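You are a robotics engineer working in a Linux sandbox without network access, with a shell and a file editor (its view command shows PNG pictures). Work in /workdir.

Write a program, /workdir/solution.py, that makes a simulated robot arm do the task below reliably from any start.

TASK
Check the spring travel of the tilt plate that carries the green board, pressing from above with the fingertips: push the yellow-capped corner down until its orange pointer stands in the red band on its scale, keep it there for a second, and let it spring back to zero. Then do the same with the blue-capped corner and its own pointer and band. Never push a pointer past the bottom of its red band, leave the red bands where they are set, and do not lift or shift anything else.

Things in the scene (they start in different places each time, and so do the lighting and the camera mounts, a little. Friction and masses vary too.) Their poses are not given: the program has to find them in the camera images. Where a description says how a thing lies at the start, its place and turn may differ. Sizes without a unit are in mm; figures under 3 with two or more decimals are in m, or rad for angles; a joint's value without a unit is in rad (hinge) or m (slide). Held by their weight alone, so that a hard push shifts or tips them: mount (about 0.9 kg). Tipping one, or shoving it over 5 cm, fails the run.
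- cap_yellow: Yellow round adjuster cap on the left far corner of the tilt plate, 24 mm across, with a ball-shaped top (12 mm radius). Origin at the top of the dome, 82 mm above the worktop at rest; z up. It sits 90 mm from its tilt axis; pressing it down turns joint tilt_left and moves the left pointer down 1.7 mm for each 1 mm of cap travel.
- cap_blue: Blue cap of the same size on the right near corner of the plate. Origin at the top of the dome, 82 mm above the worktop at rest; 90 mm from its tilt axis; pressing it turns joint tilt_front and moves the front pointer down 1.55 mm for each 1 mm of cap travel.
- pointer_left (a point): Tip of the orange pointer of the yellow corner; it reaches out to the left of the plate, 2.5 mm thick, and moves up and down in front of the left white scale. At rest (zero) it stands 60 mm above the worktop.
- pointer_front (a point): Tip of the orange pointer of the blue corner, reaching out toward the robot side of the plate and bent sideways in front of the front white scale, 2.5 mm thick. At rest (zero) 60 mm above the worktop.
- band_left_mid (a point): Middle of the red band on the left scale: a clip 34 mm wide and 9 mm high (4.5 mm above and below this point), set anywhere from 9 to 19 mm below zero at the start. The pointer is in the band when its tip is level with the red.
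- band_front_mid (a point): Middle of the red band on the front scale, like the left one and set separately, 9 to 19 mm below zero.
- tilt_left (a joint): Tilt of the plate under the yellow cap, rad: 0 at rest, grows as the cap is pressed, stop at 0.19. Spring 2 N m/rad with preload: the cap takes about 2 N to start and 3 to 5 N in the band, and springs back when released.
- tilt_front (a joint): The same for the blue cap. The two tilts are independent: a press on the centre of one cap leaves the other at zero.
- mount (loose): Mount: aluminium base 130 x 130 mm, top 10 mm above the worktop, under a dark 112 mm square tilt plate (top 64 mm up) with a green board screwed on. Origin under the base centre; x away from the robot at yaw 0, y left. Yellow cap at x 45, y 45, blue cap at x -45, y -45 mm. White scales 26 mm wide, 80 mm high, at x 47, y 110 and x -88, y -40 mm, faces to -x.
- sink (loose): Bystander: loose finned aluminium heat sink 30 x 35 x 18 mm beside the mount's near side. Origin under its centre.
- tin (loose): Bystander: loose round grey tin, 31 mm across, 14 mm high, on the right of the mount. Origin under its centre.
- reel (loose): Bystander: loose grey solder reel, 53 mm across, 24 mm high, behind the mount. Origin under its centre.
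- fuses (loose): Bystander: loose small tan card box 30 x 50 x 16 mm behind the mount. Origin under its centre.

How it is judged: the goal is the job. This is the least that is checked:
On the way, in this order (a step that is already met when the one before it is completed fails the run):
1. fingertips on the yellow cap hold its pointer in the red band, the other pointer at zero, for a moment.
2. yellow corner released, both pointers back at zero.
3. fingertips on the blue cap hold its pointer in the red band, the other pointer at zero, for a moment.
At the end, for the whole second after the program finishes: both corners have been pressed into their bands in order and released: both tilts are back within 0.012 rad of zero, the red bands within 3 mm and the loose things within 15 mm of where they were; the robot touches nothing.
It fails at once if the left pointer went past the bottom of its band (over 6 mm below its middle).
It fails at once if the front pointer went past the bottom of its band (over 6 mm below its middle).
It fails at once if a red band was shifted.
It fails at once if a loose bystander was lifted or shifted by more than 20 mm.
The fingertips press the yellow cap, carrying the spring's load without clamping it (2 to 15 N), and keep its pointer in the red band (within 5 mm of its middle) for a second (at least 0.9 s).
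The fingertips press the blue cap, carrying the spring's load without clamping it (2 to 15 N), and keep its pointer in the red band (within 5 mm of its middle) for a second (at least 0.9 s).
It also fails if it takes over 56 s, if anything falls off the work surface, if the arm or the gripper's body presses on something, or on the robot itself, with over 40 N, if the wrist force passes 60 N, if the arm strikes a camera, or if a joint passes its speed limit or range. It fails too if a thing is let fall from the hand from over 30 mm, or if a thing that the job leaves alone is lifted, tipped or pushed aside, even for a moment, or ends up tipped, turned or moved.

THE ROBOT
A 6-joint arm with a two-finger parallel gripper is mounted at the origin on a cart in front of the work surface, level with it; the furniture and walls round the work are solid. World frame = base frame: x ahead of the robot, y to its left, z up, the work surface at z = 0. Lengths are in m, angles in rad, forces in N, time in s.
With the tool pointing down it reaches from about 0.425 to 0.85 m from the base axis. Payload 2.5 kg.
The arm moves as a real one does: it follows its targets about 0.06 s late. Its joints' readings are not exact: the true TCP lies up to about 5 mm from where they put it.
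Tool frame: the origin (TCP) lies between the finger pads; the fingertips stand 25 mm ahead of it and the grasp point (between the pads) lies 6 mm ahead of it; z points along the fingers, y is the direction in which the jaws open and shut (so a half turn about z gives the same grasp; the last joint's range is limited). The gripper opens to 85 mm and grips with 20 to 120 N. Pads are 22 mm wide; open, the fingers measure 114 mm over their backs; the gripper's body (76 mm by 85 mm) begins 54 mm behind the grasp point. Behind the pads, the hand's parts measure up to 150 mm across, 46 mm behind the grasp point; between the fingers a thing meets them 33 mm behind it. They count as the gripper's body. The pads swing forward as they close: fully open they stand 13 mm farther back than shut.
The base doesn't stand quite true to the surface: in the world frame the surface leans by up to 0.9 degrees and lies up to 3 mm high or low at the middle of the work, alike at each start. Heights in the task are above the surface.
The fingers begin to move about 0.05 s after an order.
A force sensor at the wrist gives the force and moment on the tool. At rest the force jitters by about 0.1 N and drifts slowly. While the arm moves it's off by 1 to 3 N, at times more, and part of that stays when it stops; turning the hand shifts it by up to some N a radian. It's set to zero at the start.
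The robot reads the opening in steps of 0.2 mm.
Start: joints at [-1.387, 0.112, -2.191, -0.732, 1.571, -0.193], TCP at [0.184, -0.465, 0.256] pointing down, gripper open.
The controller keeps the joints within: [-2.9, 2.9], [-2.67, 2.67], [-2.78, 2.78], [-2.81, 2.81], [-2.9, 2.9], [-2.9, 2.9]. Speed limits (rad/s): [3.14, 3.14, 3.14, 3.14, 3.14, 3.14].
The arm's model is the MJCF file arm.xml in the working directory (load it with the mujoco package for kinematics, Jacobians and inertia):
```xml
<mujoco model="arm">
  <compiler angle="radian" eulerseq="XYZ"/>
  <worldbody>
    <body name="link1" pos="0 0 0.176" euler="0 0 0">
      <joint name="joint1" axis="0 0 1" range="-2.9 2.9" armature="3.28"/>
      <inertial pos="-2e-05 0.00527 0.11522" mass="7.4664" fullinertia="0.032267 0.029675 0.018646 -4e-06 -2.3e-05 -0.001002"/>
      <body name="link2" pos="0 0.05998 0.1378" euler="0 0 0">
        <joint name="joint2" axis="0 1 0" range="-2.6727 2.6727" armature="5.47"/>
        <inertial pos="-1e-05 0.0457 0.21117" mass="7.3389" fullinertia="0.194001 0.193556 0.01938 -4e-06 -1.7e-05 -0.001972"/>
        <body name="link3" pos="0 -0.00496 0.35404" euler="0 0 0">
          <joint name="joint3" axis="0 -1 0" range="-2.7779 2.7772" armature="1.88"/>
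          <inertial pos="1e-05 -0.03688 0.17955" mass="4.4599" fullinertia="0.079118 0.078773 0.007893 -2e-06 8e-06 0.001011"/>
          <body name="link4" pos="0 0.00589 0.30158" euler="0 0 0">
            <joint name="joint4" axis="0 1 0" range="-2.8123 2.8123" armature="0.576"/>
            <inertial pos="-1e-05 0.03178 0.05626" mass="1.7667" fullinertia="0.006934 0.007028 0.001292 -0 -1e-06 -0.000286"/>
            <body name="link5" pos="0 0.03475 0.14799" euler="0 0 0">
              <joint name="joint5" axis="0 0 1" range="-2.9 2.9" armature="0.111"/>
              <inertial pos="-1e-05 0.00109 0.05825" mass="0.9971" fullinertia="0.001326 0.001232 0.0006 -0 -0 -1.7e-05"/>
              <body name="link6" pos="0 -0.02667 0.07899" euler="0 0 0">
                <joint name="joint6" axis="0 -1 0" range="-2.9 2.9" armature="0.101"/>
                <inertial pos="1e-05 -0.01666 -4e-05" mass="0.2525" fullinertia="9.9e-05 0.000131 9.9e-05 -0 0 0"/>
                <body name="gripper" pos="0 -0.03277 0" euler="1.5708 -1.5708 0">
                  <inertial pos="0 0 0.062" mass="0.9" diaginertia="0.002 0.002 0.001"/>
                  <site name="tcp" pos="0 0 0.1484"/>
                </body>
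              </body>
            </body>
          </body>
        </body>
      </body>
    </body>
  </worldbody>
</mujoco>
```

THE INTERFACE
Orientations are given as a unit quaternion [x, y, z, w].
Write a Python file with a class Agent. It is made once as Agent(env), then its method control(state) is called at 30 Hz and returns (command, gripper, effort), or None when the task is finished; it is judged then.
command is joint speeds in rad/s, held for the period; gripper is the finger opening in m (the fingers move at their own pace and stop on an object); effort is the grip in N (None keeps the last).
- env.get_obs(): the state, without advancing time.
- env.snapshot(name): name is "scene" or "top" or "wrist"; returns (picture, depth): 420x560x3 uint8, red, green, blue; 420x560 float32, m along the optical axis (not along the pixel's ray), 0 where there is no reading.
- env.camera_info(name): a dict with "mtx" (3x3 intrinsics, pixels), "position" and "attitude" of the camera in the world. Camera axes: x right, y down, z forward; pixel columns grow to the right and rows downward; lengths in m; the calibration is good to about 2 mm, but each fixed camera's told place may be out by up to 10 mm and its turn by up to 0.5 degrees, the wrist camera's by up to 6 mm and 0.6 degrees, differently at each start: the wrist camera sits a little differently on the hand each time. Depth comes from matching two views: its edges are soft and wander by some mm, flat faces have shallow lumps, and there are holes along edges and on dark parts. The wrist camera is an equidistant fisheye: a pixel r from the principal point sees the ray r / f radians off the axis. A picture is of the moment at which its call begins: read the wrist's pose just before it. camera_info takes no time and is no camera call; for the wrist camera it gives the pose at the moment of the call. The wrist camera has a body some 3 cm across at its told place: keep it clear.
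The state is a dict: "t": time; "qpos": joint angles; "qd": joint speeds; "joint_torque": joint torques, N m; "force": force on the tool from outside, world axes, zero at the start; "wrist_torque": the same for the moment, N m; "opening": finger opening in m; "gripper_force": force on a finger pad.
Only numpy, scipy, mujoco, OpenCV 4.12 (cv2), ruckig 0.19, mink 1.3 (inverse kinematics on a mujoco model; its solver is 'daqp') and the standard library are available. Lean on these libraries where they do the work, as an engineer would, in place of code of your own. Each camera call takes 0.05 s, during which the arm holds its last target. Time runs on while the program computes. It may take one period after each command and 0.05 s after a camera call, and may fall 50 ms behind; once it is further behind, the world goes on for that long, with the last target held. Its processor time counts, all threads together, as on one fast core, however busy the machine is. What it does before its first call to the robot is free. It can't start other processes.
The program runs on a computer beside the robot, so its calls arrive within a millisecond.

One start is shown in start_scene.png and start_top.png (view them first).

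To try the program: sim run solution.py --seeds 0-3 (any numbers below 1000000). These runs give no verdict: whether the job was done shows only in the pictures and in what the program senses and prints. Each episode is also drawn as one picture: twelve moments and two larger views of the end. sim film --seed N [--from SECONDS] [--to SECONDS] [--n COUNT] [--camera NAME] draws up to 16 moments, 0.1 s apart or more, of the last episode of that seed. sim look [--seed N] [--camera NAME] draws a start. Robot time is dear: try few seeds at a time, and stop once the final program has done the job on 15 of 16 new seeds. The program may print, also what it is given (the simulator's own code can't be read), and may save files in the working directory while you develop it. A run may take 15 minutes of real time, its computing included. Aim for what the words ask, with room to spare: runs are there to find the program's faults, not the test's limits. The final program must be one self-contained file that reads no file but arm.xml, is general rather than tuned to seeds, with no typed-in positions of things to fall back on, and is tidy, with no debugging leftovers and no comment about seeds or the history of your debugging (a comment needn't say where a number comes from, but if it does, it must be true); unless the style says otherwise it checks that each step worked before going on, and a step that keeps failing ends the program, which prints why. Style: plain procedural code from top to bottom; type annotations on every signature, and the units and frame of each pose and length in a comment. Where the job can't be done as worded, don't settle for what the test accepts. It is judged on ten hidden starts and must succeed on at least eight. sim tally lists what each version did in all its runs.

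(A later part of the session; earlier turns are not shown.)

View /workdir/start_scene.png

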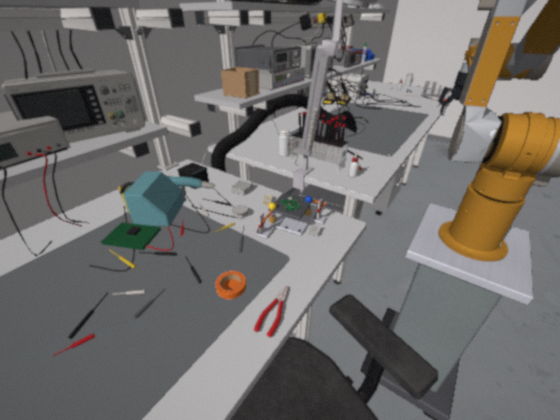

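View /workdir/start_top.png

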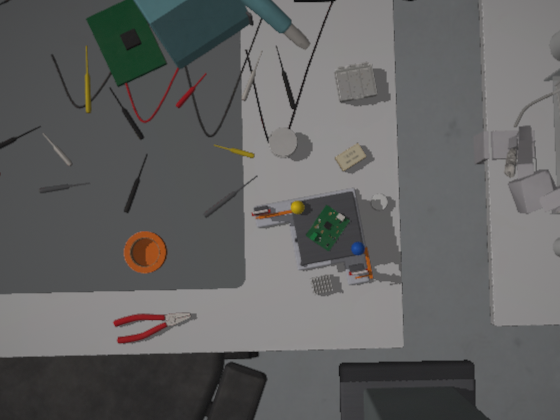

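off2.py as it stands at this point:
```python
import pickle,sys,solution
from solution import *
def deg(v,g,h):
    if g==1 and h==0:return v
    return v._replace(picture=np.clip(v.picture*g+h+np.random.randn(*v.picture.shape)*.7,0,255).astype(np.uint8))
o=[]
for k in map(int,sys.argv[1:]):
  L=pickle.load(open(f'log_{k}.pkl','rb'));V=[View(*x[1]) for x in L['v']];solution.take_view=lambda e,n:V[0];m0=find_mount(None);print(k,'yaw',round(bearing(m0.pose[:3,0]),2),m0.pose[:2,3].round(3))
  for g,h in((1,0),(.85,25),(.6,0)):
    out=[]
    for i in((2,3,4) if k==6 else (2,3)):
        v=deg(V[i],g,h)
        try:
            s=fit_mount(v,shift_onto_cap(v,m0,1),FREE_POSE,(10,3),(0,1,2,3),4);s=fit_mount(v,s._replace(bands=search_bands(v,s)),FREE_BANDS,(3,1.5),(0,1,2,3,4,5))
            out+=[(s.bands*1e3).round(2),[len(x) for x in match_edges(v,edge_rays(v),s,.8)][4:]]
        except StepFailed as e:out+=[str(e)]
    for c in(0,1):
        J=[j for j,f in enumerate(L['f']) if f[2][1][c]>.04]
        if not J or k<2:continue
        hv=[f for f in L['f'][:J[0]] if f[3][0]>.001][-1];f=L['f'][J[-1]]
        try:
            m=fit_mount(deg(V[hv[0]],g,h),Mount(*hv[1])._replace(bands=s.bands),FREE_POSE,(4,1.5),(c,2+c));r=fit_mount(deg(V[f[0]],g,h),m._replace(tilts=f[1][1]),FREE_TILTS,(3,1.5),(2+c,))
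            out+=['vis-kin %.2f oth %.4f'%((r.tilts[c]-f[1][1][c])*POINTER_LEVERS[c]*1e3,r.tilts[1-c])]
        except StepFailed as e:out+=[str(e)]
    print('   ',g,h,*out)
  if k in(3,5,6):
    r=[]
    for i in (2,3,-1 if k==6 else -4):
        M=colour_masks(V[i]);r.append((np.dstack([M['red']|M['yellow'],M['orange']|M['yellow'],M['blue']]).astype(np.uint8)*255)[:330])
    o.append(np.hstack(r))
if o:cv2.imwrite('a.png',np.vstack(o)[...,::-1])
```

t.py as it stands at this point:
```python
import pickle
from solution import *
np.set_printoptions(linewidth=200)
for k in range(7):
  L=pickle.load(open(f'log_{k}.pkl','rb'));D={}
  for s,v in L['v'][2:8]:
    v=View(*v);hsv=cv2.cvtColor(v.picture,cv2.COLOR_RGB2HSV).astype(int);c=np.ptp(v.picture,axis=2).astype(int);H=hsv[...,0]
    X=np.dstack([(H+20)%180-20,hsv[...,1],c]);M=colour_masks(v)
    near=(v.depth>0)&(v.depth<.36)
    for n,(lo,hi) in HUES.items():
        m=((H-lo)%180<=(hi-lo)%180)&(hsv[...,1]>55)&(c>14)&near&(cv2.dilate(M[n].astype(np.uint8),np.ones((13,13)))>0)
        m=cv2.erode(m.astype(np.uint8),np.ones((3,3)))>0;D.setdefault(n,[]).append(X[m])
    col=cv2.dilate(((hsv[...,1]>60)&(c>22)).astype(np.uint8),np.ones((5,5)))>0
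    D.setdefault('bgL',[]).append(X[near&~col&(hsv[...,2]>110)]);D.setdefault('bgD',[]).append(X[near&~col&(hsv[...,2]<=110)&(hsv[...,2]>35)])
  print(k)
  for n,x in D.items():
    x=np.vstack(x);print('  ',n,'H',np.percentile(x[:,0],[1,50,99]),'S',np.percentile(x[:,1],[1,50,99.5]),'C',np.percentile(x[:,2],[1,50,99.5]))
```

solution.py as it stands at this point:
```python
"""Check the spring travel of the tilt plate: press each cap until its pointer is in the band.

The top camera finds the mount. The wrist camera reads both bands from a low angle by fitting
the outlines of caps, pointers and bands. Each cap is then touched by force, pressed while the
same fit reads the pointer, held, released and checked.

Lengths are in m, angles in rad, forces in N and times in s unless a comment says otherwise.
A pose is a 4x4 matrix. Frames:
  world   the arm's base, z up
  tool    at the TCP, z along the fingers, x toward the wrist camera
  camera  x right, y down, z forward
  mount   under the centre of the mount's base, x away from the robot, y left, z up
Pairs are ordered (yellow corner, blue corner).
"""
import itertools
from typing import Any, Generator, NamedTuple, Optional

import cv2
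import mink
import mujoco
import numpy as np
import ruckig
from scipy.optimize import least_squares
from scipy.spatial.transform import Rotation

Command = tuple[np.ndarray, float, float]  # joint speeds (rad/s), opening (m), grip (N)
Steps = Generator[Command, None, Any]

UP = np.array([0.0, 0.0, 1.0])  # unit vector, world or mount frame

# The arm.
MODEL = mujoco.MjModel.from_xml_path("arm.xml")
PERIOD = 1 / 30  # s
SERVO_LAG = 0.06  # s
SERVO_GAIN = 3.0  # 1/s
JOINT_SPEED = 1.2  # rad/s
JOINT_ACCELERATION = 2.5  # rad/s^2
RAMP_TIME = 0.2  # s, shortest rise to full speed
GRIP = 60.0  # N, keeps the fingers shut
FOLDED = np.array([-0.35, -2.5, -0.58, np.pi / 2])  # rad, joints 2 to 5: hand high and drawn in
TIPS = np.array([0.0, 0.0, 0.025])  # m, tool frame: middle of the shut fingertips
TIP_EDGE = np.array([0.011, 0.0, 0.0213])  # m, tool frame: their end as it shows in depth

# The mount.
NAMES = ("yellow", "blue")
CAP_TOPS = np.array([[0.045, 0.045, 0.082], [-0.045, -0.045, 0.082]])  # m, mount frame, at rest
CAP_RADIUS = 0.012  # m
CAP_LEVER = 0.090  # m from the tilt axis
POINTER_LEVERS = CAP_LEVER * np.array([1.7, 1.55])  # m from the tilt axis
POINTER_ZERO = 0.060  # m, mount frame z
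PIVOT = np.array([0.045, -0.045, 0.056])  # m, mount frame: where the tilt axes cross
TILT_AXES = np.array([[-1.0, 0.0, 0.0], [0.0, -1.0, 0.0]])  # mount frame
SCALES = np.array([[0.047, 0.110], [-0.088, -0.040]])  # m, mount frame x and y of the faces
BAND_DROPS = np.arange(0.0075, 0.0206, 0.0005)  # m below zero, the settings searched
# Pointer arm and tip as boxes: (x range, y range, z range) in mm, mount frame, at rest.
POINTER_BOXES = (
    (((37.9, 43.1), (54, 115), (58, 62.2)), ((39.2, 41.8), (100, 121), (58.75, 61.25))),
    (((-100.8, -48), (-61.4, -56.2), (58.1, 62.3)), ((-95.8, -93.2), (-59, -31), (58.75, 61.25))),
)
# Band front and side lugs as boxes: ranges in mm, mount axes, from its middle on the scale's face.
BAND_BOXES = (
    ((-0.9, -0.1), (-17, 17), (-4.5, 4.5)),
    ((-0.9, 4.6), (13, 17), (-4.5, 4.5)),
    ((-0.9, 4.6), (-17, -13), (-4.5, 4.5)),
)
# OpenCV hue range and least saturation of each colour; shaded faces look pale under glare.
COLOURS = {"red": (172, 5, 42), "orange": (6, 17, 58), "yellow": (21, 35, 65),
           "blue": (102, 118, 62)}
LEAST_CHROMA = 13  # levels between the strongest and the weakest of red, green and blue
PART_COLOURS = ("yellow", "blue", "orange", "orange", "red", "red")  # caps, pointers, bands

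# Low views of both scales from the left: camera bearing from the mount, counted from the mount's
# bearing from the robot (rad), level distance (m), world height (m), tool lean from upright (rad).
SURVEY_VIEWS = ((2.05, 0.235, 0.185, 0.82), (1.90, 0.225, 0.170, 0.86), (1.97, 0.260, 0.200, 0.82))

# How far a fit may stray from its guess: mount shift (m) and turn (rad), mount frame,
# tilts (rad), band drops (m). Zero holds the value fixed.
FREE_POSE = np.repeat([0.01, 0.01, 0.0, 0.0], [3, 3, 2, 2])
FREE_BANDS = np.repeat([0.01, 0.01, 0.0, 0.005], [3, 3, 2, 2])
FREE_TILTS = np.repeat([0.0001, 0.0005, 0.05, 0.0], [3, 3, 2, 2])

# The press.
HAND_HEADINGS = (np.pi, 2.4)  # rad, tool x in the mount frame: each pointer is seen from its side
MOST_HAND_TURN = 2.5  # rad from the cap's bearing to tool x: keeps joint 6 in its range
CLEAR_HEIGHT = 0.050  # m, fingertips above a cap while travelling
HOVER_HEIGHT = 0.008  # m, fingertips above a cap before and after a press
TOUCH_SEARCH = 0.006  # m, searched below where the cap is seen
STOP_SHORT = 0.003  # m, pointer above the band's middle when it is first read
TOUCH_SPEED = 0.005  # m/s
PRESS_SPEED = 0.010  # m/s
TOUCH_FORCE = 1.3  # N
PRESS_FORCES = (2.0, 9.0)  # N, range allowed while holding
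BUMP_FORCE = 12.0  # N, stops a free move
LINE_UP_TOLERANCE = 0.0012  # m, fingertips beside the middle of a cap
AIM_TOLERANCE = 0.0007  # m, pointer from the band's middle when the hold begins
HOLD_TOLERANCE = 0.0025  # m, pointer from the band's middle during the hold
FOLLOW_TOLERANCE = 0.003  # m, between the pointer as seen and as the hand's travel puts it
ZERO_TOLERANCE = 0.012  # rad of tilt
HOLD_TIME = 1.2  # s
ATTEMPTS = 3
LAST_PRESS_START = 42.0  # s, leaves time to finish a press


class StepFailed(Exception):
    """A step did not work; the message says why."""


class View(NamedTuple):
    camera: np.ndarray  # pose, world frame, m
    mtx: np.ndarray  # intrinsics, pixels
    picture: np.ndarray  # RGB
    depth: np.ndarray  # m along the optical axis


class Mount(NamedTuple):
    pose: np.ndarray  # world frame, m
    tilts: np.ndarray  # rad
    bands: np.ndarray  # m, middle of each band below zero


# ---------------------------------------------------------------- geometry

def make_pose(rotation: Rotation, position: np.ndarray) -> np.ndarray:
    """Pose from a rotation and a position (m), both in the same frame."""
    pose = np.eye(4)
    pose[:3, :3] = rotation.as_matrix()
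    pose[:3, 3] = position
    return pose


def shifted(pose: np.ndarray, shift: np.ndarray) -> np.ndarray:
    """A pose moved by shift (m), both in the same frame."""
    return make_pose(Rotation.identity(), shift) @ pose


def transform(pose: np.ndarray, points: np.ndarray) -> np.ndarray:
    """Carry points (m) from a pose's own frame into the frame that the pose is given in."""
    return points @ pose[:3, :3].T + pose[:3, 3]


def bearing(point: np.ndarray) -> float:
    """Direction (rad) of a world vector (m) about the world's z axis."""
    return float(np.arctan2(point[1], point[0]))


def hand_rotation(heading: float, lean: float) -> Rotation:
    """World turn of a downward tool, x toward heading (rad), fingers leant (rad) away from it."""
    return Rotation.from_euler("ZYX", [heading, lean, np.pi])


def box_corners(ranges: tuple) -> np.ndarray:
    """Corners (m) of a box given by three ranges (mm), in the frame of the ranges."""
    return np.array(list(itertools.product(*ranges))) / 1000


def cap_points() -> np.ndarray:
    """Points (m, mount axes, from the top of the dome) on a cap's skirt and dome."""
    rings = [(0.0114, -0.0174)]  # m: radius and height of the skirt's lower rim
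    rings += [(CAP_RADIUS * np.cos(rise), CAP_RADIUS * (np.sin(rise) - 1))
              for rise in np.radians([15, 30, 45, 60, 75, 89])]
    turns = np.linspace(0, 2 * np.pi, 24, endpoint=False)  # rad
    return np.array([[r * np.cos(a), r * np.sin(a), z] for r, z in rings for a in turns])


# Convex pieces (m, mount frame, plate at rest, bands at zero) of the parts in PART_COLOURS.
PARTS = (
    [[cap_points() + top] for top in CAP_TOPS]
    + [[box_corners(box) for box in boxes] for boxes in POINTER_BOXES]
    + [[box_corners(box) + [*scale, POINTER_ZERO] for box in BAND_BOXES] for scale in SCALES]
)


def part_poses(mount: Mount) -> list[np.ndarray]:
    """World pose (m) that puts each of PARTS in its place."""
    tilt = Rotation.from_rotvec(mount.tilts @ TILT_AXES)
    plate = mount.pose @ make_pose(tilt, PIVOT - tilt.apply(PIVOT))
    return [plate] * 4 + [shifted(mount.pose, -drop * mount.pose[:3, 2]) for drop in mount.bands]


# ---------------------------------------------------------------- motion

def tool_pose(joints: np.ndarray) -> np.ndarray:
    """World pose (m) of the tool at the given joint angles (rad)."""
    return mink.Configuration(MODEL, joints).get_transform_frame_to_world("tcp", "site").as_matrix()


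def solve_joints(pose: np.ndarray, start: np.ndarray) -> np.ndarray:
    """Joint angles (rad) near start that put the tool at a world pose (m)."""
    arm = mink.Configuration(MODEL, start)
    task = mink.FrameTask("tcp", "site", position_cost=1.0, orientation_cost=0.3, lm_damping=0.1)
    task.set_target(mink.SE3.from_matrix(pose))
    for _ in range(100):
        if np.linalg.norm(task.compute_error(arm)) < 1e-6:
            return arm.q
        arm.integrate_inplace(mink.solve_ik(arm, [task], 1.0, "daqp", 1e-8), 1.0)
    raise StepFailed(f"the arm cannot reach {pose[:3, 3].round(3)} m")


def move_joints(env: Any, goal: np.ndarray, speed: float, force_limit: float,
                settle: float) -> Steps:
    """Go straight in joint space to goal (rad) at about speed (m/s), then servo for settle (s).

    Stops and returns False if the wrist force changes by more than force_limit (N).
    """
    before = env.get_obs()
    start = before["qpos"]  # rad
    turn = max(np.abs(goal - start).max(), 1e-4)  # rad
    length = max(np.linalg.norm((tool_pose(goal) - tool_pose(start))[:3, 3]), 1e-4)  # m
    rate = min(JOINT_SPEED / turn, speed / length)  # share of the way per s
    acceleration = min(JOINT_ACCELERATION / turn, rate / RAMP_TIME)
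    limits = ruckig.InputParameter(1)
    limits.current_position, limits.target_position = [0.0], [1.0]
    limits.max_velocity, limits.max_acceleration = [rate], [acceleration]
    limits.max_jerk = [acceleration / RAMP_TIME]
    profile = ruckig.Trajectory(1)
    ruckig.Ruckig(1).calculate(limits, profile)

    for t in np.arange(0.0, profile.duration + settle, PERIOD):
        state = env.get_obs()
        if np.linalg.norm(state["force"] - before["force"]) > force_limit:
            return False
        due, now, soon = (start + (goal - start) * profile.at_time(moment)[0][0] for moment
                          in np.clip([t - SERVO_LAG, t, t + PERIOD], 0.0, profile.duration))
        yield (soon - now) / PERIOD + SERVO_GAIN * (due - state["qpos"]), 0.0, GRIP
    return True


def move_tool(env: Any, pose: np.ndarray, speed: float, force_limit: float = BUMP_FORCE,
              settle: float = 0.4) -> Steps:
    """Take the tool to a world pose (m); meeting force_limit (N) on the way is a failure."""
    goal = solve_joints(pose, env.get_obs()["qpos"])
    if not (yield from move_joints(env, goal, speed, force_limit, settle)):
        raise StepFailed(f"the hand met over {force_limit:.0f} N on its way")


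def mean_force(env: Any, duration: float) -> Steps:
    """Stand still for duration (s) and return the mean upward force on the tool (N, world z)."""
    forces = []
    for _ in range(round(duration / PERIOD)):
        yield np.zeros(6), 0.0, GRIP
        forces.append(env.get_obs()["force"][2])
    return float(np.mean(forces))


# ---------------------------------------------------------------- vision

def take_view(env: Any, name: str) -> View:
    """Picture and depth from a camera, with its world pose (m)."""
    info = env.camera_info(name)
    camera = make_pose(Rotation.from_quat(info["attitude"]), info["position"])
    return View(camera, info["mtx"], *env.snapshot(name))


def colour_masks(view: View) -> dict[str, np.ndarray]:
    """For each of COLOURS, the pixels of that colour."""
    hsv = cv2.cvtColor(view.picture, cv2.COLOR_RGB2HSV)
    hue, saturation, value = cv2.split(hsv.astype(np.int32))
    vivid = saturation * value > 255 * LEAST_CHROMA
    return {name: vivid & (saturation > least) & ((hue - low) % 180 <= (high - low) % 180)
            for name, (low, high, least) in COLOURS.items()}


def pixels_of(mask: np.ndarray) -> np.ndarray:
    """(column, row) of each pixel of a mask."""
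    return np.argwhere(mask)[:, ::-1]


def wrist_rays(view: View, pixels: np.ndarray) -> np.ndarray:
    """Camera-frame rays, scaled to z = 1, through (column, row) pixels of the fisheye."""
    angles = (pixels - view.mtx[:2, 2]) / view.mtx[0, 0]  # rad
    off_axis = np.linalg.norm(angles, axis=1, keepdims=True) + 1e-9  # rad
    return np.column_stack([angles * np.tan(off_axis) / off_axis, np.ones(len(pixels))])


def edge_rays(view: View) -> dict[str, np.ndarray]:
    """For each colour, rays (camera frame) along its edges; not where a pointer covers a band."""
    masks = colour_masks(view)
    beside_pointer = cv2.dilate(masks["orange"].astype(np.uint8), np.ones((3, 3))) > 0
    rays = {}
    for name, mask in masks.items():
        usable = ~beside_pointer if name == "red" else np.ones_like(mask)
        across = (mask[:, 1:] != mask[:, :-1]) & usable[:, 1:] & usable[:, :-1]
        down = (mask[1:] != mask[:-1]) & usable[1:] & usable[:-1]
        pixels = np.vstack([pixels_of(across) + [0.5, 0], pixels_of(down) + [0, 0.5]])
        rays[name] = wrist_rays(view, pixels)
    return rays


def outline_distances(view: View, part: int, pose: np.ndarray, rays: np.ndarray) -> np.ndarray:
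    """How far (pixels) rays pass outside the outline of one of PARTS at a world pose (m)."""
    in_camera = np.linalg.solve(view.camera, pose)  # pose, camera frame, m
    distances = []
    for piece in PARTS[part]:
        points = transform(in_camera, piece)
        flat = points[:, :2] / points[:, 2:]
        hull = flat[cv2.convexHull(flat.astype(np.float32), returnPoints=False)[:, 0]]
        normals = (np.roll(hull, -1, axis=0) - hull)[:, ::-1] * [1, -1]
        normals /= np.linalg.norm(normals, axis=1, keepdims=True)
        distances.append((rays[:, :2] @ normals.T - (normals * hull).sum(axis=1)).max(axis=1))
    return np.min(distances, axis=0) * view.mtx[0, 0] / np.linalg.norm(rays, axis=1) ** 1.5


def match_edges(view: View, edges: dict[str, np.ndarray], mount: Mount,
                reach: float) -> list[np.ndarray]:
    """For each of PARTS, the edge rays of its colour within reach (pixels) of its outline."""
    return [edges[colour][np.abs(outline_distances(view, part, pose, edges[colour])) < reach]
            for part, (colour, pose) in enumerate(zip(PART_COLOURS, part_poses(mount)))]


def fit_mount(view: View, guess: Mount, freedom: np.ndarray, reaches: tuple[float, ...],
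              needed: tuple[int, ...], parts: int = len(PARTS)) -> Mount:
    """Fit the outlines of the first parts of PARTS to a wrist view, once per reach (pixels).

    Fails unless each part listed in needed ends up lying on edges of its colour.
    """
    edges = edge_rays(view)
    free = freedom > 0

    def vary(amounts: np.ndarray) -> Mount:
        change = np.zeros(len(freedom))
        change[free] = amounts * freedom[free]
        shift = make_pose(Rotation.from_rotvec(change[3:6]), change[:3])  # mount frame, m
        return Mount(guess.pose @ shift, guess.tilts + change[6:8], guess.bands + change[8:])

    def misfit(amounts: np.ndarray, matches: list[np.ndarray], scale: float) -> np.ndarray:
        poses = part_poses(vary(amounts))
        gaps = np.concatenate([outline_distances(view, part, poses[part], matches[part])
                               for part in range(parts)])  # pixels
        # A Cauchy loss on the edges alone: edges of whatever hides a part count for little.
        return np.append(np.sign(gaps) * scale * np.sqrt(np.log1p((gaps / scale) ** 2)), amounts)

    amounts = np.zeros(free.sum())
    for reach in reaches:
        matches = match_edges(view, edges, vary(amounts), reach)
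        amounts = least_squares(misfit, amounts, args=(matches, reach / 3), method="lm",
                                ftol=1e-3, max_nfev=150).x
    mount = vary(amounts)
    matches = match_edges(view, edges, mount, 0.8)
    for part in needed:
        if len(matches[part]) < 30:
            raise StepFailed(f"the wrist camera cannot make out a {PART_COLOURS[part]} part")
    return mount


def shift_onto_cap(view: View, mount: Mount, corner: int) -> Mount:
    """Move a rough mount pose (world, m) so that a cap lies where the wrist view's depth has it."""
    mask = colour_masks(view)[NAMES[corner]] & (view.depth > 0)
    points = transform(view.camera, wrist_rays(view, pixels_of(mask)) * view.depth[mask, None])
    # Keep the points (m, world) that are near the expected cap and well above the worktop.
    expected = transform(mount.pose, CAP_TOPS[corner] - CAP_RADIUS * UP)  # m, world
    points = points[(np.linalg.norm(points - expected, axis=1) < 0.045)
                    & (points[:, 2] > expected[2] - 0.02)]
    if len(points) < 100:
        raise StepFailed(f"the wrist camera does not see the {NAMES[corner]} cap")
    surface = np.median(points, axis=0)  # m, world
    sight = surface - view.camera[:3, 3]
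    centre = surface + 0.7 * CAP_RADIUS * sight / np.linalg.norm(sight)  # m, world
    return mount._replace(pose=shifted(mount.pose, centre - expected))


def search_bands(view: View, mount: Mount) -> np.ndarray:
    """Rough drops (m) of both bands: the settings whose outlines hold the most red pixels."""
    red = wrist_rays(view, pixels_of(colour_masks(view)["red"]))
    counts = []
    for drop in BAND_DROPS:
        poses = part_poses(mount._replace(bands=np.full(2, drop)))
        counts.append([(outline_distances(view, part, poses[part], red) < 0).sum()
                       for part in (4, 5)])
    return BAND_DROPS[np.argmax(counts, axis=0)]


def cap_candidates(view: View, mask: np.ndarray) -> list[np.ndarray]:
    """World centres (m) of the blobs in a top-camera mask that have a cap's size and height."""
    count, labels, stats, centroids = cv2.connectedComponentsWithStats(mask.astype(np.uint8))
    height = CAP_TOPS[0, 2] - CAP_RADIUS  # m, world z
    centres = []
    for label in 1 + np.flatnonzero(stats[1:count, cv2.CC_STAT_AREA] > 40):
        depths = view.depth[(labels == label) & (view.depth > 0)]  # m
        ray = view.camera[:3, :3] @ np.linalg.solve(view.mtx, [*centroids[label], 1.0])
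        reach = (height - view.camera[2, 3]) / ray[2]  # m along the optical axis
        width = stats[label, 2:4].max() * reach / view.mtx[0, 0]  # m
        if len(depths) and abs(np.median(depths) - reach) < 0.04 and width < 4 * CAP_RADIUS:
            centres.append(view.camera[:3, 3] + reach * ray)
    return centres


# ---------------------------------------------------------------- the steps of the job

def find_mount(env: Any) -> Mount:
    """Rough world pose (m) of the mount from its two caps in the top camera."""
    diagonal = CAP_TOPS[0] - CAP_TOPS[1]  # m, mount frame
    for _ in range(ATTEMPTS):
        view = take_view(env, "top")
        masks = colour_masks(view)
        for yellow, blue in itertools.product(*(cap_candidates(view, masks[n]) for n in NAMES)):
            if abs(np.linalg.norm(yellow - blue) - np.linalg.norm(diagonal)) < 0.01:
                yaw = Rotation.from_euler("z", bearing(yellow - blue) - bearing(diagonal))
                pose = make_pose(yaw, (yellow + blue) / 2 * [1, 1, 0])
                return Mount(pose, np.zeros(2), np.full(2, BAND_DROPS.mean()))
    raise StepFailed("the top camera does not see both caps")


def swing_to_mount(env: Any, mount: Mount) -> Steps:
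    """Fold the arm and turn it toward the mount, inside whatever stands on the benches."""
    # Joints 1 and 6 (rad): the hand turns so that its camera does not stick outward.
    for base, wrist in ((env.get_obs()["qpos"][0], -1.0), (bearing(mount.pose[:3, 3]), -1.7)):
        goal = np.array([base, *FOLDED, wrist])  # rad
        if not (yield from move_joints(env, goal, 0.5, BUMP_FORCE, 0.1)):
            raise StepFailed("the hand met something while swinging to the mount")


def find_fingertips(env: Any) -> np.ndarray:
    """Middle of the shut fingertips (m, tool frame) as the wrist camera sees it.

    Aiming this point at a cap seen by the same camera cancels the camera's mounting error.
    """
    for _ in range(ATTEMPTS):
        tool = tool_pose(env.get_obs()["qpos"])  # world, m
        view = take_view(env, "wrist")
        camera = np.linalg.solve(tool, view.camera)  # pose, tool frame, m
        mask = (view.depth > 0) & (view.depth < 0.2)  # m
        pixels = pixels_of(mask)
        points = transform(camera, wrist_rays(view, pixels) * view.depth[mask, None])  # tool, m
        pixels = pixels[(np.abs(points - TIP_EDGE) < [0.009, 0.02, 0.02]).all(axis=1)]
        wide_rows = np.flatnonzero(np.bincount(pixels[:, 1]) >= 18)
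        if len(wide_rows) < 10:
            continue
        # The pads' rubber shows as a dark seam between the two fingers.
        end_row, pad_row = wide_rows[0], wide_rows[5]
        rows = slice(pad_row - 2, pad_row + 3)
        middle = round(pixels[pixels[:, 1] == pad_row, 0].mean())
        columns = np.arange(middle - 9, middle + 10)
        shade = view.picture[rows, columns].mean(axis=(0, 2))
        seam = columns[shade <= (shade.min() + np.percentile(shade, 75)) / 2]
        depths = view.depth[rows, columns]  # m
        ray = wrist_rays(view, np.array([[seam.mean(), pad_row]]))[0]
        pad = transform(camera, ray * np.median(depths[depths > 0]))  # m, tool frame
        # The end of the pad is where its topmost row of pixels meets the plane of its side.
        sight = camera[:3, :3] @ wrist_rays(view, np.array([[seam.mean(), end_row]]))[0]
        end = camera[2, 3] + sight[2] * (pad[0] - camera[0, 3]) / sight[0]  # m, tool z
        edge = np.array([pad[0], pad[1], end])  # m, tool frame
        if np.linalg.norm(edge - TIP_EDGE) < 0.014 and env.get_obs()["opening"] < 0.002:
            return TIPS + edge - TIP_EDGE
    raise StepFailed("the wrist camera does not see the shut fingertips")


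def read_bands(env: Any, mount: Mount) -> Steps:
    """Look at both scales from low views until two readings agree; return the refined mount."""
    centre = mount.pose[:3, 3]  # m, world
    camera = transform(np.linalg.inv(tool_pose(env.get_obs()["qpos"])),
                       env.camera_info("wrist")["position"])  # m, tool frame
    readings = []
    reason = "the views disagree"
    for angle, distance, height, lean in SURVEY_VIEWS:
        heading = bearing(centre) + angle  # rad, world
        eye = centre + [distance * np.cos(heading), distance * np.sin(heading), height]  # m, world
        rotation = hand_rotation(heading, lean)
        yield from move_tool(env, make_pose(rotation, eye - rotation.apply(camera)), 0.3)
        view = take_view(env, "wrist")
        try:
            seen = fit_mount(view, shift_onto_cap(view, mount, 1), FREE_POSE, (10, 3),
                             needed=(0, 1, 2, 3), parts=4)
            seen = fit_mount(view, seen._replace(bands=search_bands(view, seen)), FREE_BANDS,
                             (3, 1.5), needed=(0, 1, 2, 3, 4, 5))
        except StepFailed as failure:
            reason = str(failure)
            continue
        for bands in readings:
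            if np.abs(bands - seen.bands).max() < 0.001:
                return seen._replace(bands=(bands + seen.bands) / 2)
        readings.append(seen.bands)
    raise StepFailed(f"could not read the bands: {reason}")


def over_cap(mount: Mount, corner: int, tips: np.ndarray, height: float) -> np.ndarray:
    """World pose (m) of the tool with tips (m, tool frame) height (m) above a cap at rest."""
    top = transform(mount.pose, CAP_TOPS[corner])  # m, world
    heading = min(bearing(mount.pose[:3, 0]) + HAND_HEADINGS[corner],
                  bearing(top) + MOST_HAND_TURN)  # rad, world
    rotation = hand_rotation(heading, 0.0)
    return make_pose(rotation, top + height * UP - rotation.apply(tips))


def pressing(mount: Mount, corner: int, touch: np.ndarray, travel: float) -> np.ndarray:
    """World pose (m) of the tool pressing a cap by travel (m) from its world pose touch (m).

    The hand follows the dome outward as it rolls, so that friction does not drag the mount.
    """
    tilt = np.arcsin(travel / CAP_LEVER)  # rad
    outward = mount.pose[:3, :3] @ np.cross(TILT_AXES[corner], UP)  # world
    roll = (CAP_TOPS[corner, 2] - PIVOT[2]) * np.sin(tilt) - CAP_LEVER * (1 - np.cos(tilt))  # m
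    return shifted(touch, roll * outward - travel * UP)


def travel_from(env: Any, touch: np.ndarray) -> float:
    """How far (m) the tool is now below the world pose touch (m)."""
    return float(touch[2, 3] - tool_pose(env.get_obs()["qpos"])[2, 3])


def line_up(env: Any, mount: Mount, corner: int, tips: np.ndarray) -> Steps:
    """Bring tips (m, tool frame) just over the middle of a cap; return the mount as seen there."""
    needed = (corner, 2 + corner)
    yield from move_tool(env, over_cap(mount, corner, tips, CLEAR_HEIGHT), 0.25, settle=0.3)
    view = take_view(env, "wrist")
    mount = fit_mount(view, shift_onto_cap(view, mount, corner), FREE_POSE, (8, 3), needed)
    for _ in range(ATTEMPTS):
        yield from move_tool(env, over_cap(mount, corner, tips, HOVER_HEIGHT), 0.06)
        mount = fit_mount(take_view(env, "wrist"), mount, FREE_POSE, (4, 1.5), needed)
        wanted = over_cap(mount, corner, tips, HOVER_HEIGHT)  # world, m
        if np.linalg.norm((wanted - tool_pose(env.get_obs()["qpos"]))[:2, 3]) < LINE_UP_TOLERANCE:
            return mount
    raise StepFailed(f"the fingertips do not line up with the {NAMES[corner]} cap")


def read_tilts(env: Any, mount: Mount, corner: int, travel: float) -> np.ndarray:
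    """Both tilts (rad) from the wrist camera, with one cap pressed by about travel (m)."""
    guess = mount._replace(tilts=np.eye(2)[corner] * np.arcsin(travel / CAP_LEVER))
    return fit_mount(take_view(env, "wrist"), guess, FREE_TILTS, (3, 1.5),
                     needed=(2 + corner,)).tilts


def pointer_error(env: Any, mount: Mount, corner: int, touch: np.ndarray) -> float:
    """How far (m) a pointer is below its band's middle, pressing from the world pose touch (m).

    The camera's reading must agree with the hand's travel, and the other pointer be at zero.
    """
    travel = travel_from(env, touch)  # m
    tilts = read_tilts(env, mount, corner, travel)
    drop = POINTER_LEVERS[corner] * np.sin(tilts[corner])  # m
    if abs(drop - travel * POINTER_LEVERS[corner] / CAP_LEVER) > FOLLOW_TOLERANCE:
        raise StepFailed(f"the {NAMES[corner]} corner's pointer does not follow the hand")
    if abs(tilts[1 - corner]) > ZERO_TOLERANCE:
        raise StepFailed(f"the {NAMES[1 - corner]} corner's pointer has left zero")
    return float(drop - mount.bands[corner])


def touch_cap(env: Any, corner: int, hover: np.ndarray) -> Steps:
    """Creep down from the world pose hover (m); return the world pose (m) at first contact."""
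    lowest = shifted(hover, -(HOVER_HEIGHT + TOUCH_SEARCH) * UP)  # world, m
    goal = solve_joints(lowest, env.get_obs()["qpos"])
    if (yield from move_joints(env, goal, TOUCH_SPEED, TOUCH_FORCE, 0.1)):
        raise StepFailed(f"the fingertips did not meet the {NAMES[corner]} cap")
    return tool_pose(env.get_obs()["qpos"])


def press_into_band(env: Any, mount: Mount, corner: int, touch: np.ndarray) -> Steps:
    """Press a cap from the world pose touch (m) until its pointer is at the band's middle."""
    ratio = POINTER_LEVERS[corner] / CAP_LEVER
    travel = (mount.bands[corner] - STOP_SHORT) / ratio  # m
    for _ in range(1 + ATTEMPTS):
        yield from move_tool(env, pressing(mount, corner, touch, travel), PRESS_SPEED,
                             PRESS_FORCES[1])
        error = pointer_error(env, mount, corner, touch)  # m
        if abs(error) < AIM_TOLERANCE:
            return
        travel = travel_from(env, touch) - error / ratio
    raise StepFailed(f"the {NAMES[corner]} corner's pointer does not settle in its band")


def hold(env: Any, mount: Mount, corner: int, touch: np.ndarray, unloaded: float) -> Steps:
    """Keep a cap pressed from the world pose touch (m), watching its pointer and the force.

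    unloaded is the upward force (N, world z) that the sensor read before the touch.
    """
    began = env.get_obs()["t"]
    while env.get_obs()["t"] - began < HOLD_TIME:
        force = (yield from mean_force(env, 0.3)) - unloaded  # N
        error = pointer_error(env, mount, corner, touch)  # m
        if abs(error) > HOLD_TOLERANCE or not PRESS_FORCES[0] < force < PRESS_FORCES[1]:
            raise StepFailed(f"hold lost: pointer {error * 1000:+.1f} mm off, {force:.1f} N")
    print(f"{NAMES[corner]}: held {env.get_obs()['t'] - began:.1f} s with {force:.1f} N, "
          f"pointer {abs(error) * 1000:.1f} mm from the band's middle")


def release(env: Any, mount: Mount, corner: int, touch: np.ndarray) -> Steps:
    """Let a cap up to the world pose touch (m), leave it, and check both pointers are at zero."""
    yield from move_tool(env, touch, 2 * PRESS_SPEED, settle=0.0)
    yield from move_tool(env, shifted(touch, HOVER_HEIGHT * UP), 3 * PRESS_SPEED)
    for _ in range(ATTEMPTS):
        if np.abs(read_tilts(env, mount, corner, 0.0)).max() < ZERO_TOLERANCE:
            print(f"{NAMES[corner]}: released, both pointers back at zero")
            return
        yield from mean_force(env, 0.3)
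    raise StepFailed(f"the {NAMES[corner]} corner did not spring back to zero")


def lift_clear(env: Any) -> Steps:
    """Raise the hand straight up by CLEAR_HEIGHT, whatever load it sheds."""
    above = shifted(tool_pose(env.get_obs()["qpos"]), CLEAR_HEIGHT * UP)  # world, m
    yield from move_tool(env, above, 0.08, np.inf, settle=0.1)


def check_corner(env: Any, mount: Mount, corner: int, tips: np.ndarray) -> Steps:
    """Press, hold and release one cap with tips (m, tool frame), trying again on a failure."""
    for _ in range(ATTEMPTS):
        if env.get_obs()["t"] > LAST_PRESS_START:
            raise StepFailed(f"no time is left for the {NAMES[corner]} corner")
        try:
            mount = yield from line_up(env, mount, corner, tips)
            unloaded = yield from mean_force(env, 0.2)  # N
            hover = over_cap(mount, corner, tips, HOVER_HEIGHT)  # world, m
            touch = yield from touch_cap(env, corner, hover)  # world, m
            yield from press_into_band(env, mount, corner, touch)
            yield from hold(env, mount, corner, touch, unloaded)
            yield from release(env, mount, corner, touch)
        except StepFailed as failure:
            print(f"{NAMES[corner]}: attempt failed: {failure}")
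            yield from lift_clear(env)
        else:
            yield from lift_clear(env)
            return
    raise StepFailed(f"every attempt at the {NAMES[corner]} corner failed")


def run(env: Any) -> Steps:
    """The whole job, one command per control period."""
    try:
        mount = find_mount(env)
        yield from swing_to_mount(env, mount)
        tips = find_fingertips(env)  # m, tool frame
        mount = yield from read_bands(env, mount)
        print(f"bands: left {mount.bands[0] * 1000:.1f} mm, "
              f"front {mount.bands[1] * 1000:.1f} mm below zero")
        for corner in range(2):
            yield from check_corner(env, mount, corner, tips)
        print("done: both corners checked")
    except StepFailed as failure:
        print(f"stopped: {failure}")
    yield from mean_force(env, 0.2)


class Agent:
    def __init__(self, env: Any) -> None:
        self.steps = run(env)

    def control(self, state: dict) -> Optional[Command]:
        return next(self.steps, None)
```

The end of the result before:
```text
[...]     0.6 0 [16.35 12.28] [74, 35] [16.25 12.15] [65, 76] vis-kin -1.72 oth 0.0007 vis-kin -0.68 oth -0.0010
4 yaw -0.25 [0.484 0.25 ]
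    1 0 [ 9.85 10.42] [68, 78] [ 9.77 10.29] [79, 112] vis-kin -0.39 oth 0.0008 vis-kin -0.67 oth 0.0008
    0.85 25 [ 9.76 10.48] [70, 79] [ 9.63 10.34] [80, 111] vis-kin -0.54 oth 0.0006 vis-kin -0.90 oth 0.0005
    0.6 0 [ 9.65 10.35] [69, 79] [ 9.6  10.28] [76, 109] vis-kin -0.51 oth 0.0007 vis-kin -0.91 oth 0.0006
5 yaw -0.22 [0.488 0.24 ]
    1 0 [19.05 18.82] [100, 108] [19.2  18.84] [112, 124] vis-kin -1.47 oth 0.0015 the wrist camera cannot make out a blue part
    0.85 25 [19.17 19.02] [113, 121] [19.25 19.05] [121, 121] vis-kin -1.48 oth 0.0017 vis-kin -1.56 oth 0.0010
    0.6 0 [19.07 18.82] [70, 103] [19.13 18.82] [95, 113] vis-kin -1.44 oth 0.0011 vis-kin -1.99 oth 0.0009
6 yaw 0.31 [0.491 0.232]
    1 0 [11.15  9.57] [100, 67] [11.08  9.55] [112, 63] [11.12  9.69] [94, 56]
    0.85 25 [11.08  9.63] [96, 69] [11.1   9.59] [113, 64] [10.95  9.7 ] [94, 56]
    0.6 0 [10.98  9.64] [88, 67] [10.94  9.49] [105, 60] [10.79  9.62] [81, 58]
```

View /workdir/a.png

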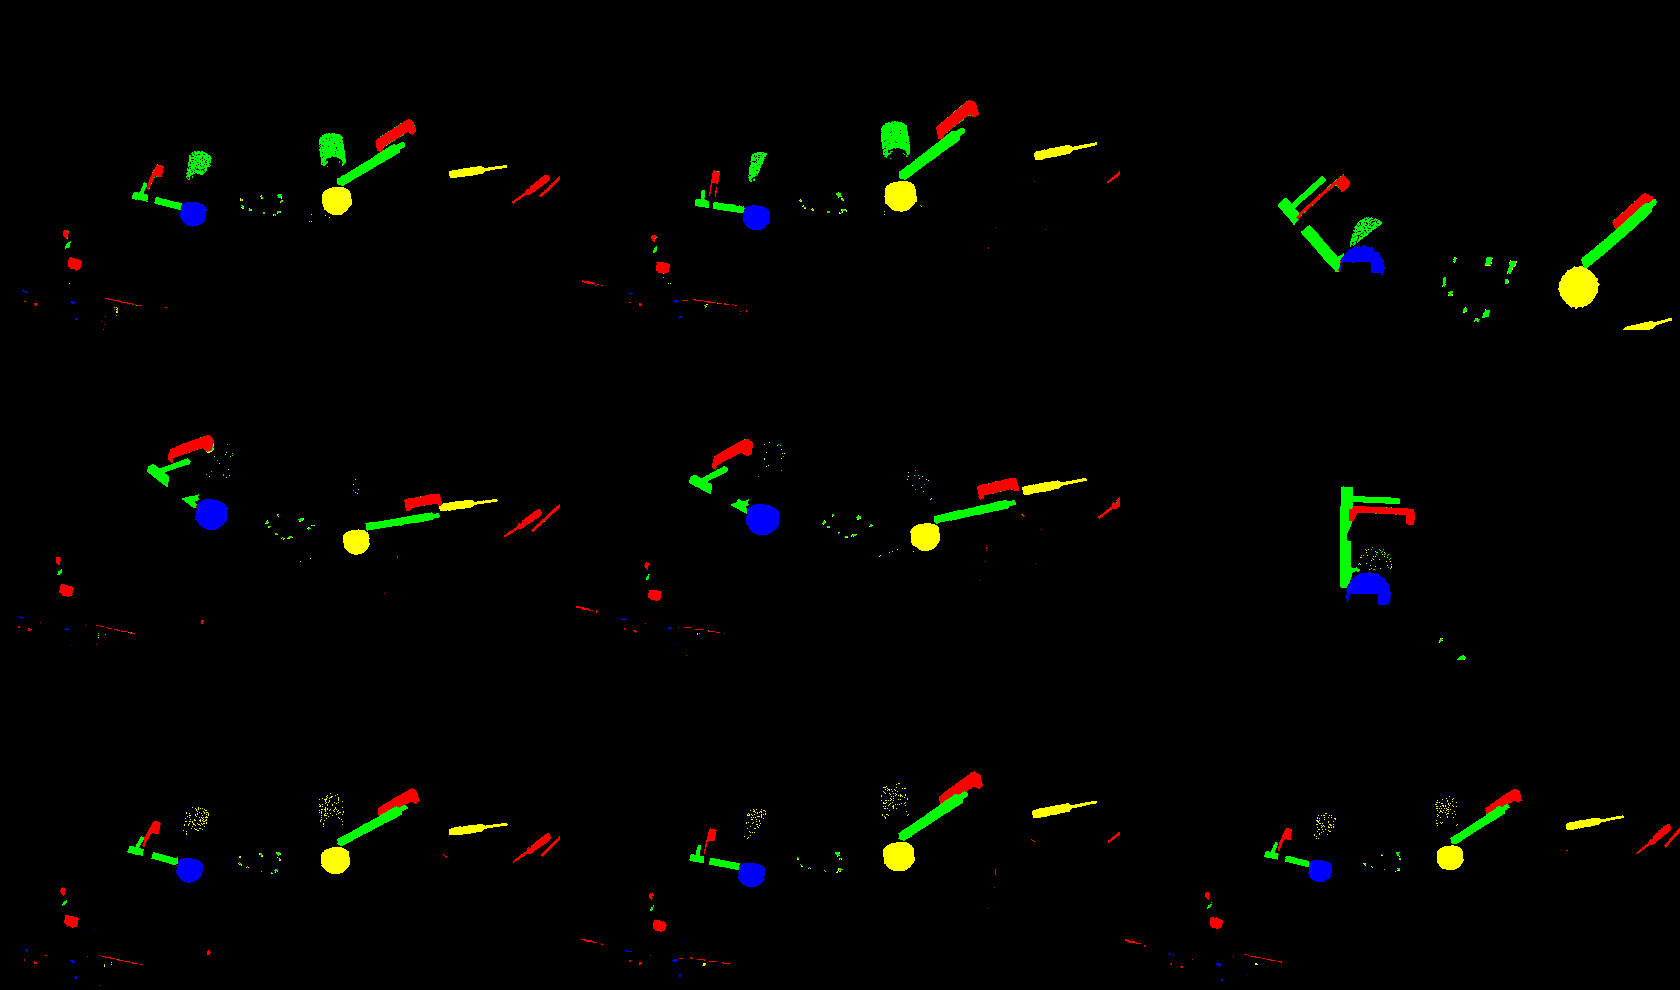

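```bash
cd /workdir; python - <<'E'
s=open('solution.py').read()
a=s.index('    """For each of COLOURS');b=s.index("def pixels_of")
s=s[:a]+'''    """For each of COLOURS, the pixels that are at least half covered by that colour."""
    sample = view.picture[::4, ::4].reshape(-1, 3)
    grey = sample[np.ptp(sample, axis=1) < 0.2 * sample.max(axis=1)].mean(axis=0)
    balanced = cv2.transform(view.picture, np.diag(grey.mean() / grey))
    hsv = cv2.cvtColor(balanced, cv2.COLOR_RGB2HSV)
    hue, saturation, value = cv2.split(hsv.astype(np.int16))
    chroma = saturation * (value.astype(np.float32) / 255)
    cross = cv2.getStructuringElement(cv2.MORPH_CROSS, (3, 3))
    masks = {}
    for name, (low, high, least) in COLOURS.items():
        mask = (chroma > LEAST_CHROMA) & (saturation > least)
        mask &= (hue - low) % 180 <= (high - low) % 180
        inner = cv2.erode(mask.astype(np.uint8), cross) > 0
        masks[name] = mask & (inner | (2 * chroma > cv2.dilate(chroma * mask, cross)))
    return masks


'''+s[b:]
open('solution.py','w').write(s)
E
sed -i "s/r.tilts\[1-c\])\]/r.tilts[1-c]),[len(x) for x in match_edges(V[hv[0]],edge_rays(deg(V[hv[0]],g,h)),m,.8)][c:4:2]]/" off2.py
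OMP_NUM_THREADS=1 python off2.py 0 1 2 3 4 5 6
```

```text
0 yaw 0.13 [0.523 0.222]
    1 0 [ 9.13 19.13] [92, 95] [ 9.1  19.17] [110, 80]
    0.85 25 [ 9.12 19.13] [95, 94] [ 9.08 19.18] [109, 85]
    0.6 0 [ 9.09 19.18] [85, 81] [ 9.08 19.11] [88, 76]
1 yaw -0.18 [0.509 0.244]
    1 0 [12.07 13.53] [84, 91] [12.11 13.45] [97, 103]
    0.85 25 [12.07 13.53] [80, 89] [12.12 13.45] [97, 103]
    0.6 0 [12.11 13.53] [66, 91] [12.1  13.47] [96, 96]
2 yaw -0.19 [0.528 0.24 ]
    1 0 [12.56 14.35] [95, 111] [12.58 14.32] [115, 106] vis-kin -0.96 oth 0.0009 [95, 235] vis-kin -1.04 oth -0.0002 [87, 302]
    0.85 25 [12.56 14.36] [96, 107] [12.57 14.3 ] [115, 96] vis-kin -0.98 oth 0.0012 [98, 231] vis-kin -1.02 oth -0.0003 [85, 301]
    0.6 0 [12.58 14.29] [85, 103] [12.55 14.34] [102, 102] vis-kin -0.92 oth 0.0009 [95, 225] vis-kin -1.07 oth -0.0001 [86, 305]
3 yaw 0.37 [0.478 0.226]
    1 0 [16.56 12.  ] [141, 66] [16.48 11.98] [146, 76] vis-kin -1.47 oth 0.0003 [92, 312] vis-kin -0.93 oth -0.0007 [86, 342]
    0.85 25 [16.6 12. ] [141, 66] [16.6  11.92] [150, 85] vis-kin -1.37 oth 0.0001 [88, 311] vis-kin -0.84 oth -0.0004 [92, 342]
    0.6 0 [16.58 11.95] [110, 53] [16.51 11.97] [122, 79] vis-kin -1.43 oth -0.0001 [91, 311] vis-kin -0.91 oth -0.0007 [86, 342]
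4 yaw -0.25 [0.484 0.25 ]
    1 0 [ 9.42 10.51] [66, 81] [ 9.39 10.41] [81, 111] vis-kin -0.83 oth 0.0005 [93, 258] vis-kin -0.96 oth 0.0001 [97, 295]
    0.85 25 [ 9.4  10.56] [68, 81] [ 9.34 10.45] [78, 111] vis-kin -0.83 oth 0.0005 [98, 257] vis-kin -0.96 oth -0.0001 [94, 291]
    0.6 0 [ 9.34 10.52] [66, 72] [ 9.34 10.38] [81, 113] vis-kin -0.82 oth 0.0005 [97, 257] vis-kin -0.92 oth 0.0000 [97, 297]
5 yaw -0.22 [0.488 0.24 ]
    1 0 [18.98 18.9 ] [114, 128] [19.15 18.98] [132, 138] vis-kin -1.65 oth 0.0011 [101, 246] the wrist camera cannot make out a blue part
    0.85 25 [19.03 19.14] [114, 128] [19.15 19.11] [136, 137] vis-kin -1.65 oth 0.0015 [97, 249] vis-kin -1.39 oth 0.0001 [81, 221]
    0.6 0 [19.   19.01] [107, 122] [19.04 19.01] [115, 129] vis-kin -1.63 oth 0.0012 [98, 246] vis-kin -2.22 oth 0.0007 [123, 208]
6 yaw 0.31 [0.491 0.231]
    1 0 [11.15  9.94] [100, 71] [11.1   9.73] [117, 70] [11.18 10.  ] [93, 61]
    0.85 25 [11.13  9.93] [100, 67] [11.06  9.65] [118, 72] [10.95 10.06] [89, 61]
    0.6 0 [10.94  9.93] [91, 67] [10.98  9.63] [106, 71] [10.8   9.96] [83, 64]
```

```bash
cd /workdir; sed -i 's/FREE_POSE, (4, 1.5), needed)/FREE_POSE, (6, 3, 1.5), needed)/; s/FREE_POSE, (8, 3), needed)/FREE_POSE, (8, 4, 2), needed)/' solution.py
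cat > t.py <<'E'
import pickle
from solution import *
for k in (2,3,4,5):
  L=pickle.load(open(f'log_{k}.pkl','rb'));V=[View(*x[1]) for x in L['v']]
  F=[f for f in L['f'] if f[3][0]>.001];m0=Mount(*F[3][2]);c=0;m=None
  for f in F[4:]:
    v=V[f[0]];tp=tool_pose(L['v'][f[0]][0]['qpos'])[:3,3];c=int(np.argmin(np.linalg.norm(transform(m0.pose,CAP_TOPS)-tp,axis=1)))
    m=fit_mount(v,shift_onto_cap(v,m0,c),FREE_POSE,(8,4,2),()) if tp[2]>.13 else fit_mount(v,m,FREE_POSE,(6,3,1.5),())
    print(k,c,tp[2].round(3),(transform(m.pose,CAP_TOPS[c])*1e3).round(1),'old',(transform(f[2][0],CAP_TOPS[c])*1e3).round(1),[len(x) for x in match_edges(v,edge_rays(v),m,.8)])
    if tp[2]<.13:
        g=[g for g in L['f'] if g[2][1][c]>.04][-1];r=fit_mount(V[g[0]],m._replace(tilts=g[1][1]),FREE_TILTS,(3,1.5),());print('     vis-kin',((r.tilts-g[1][1])*POINTER_LEVERS*1e3).round(2))
E
python t.py; awk 'length>100' solution.py
```

```text
2 0 0.158 [573.9 270.2  82.4] old [573.8 270.1  82.3] [137, 134, 194, 204, 37, 59]
2 0 0.114 [574.1 270.2  82.2] old [574.1 270.1  82.2] [96, 148, 236, 205, 34, 76]
     vis-kin [-0.97  0.12]
2 1 0.156 [468.1 199.5  81.7] old [468.1 199.7  82.2] [115, 140, 155, 254, 40, 78]
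2 1 0.114 [468.4 199.5  81.8] old [468.3 199.5  82.2] [48, 87, 174, 302, 49, 80]
     vis-kin [-0.04 -1.1 ]
3 0 0.154 [509.3 263.7  84.2] old [509.4 263.7  84. ] [142, 129, 250, 171, 47, 52]
3 0 0.112 [509.5 264.   84. ] old [509.7 263.9  83.8] [91, 147, 313, 167, 48, 65]
     vis-kin [-1.28  0.  ]
3 1 0.153 [456.3 148.5  82.7] old [456.2 148.3  82.7] [126, 134, 230, 301, 64, 147]
3 1 0.111 [456.6 148.8  82.6] old [456.5 148.6  82.5] [153, 87, 270, 342, 62, 171]
     vis-kin [ 0.04 -0.97]
4 0 0.153 [534.1 280.   84.7] old [534.  279.9  84.7] [134, 131, 211, 218, 41, 56]
4 0 0.111 [534.3 280.6  84.8] old [534.3 280.5  84.8] [93, 151, 258, 187, 38, 78]
     vis-kin [-0.86  0.03]
4 1 0.153 [424.9 214.7  84.9] old [424.9 214.7  85.1] [54, 141, 150, 243, 15, 80]
4 1 0.111 [425.2 215.1  84.7] old [425.1 215.2  85.2] [0, 97, 145, 295, 46, 88]
     vis-kin [-0.01 -1.05]
5 0 0.156 [545.4 283.9  84.1] old [546.1 283.7  83.1] [131, 135, 179, 218, 25, 63]
5 0 0.113 [545.9 283.9  83.5] old [546.1 283.7  83.5] [104, 159, 246, 211, 64, 66]
     vis-kin [-1.2   0.15]
5 1 0.154 [437.6 216.6  83.4] old [440.7 215.4  78.6] [84, 133, 139, 245, 49, 80]
5 1 0.108 [438.  216.6  83.5] old [441.7 215.1  79.3] [13, 99, 165, 292, 84, 98]
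     vis-kin [ 0.46 -0.85]
5 1 0.109 [438.  216.5  83.4] old [441.6 215.3  80.4] [24, 105, 166, 309, 80, 97]
     vis-kin [ 0.49 -0.96]
```

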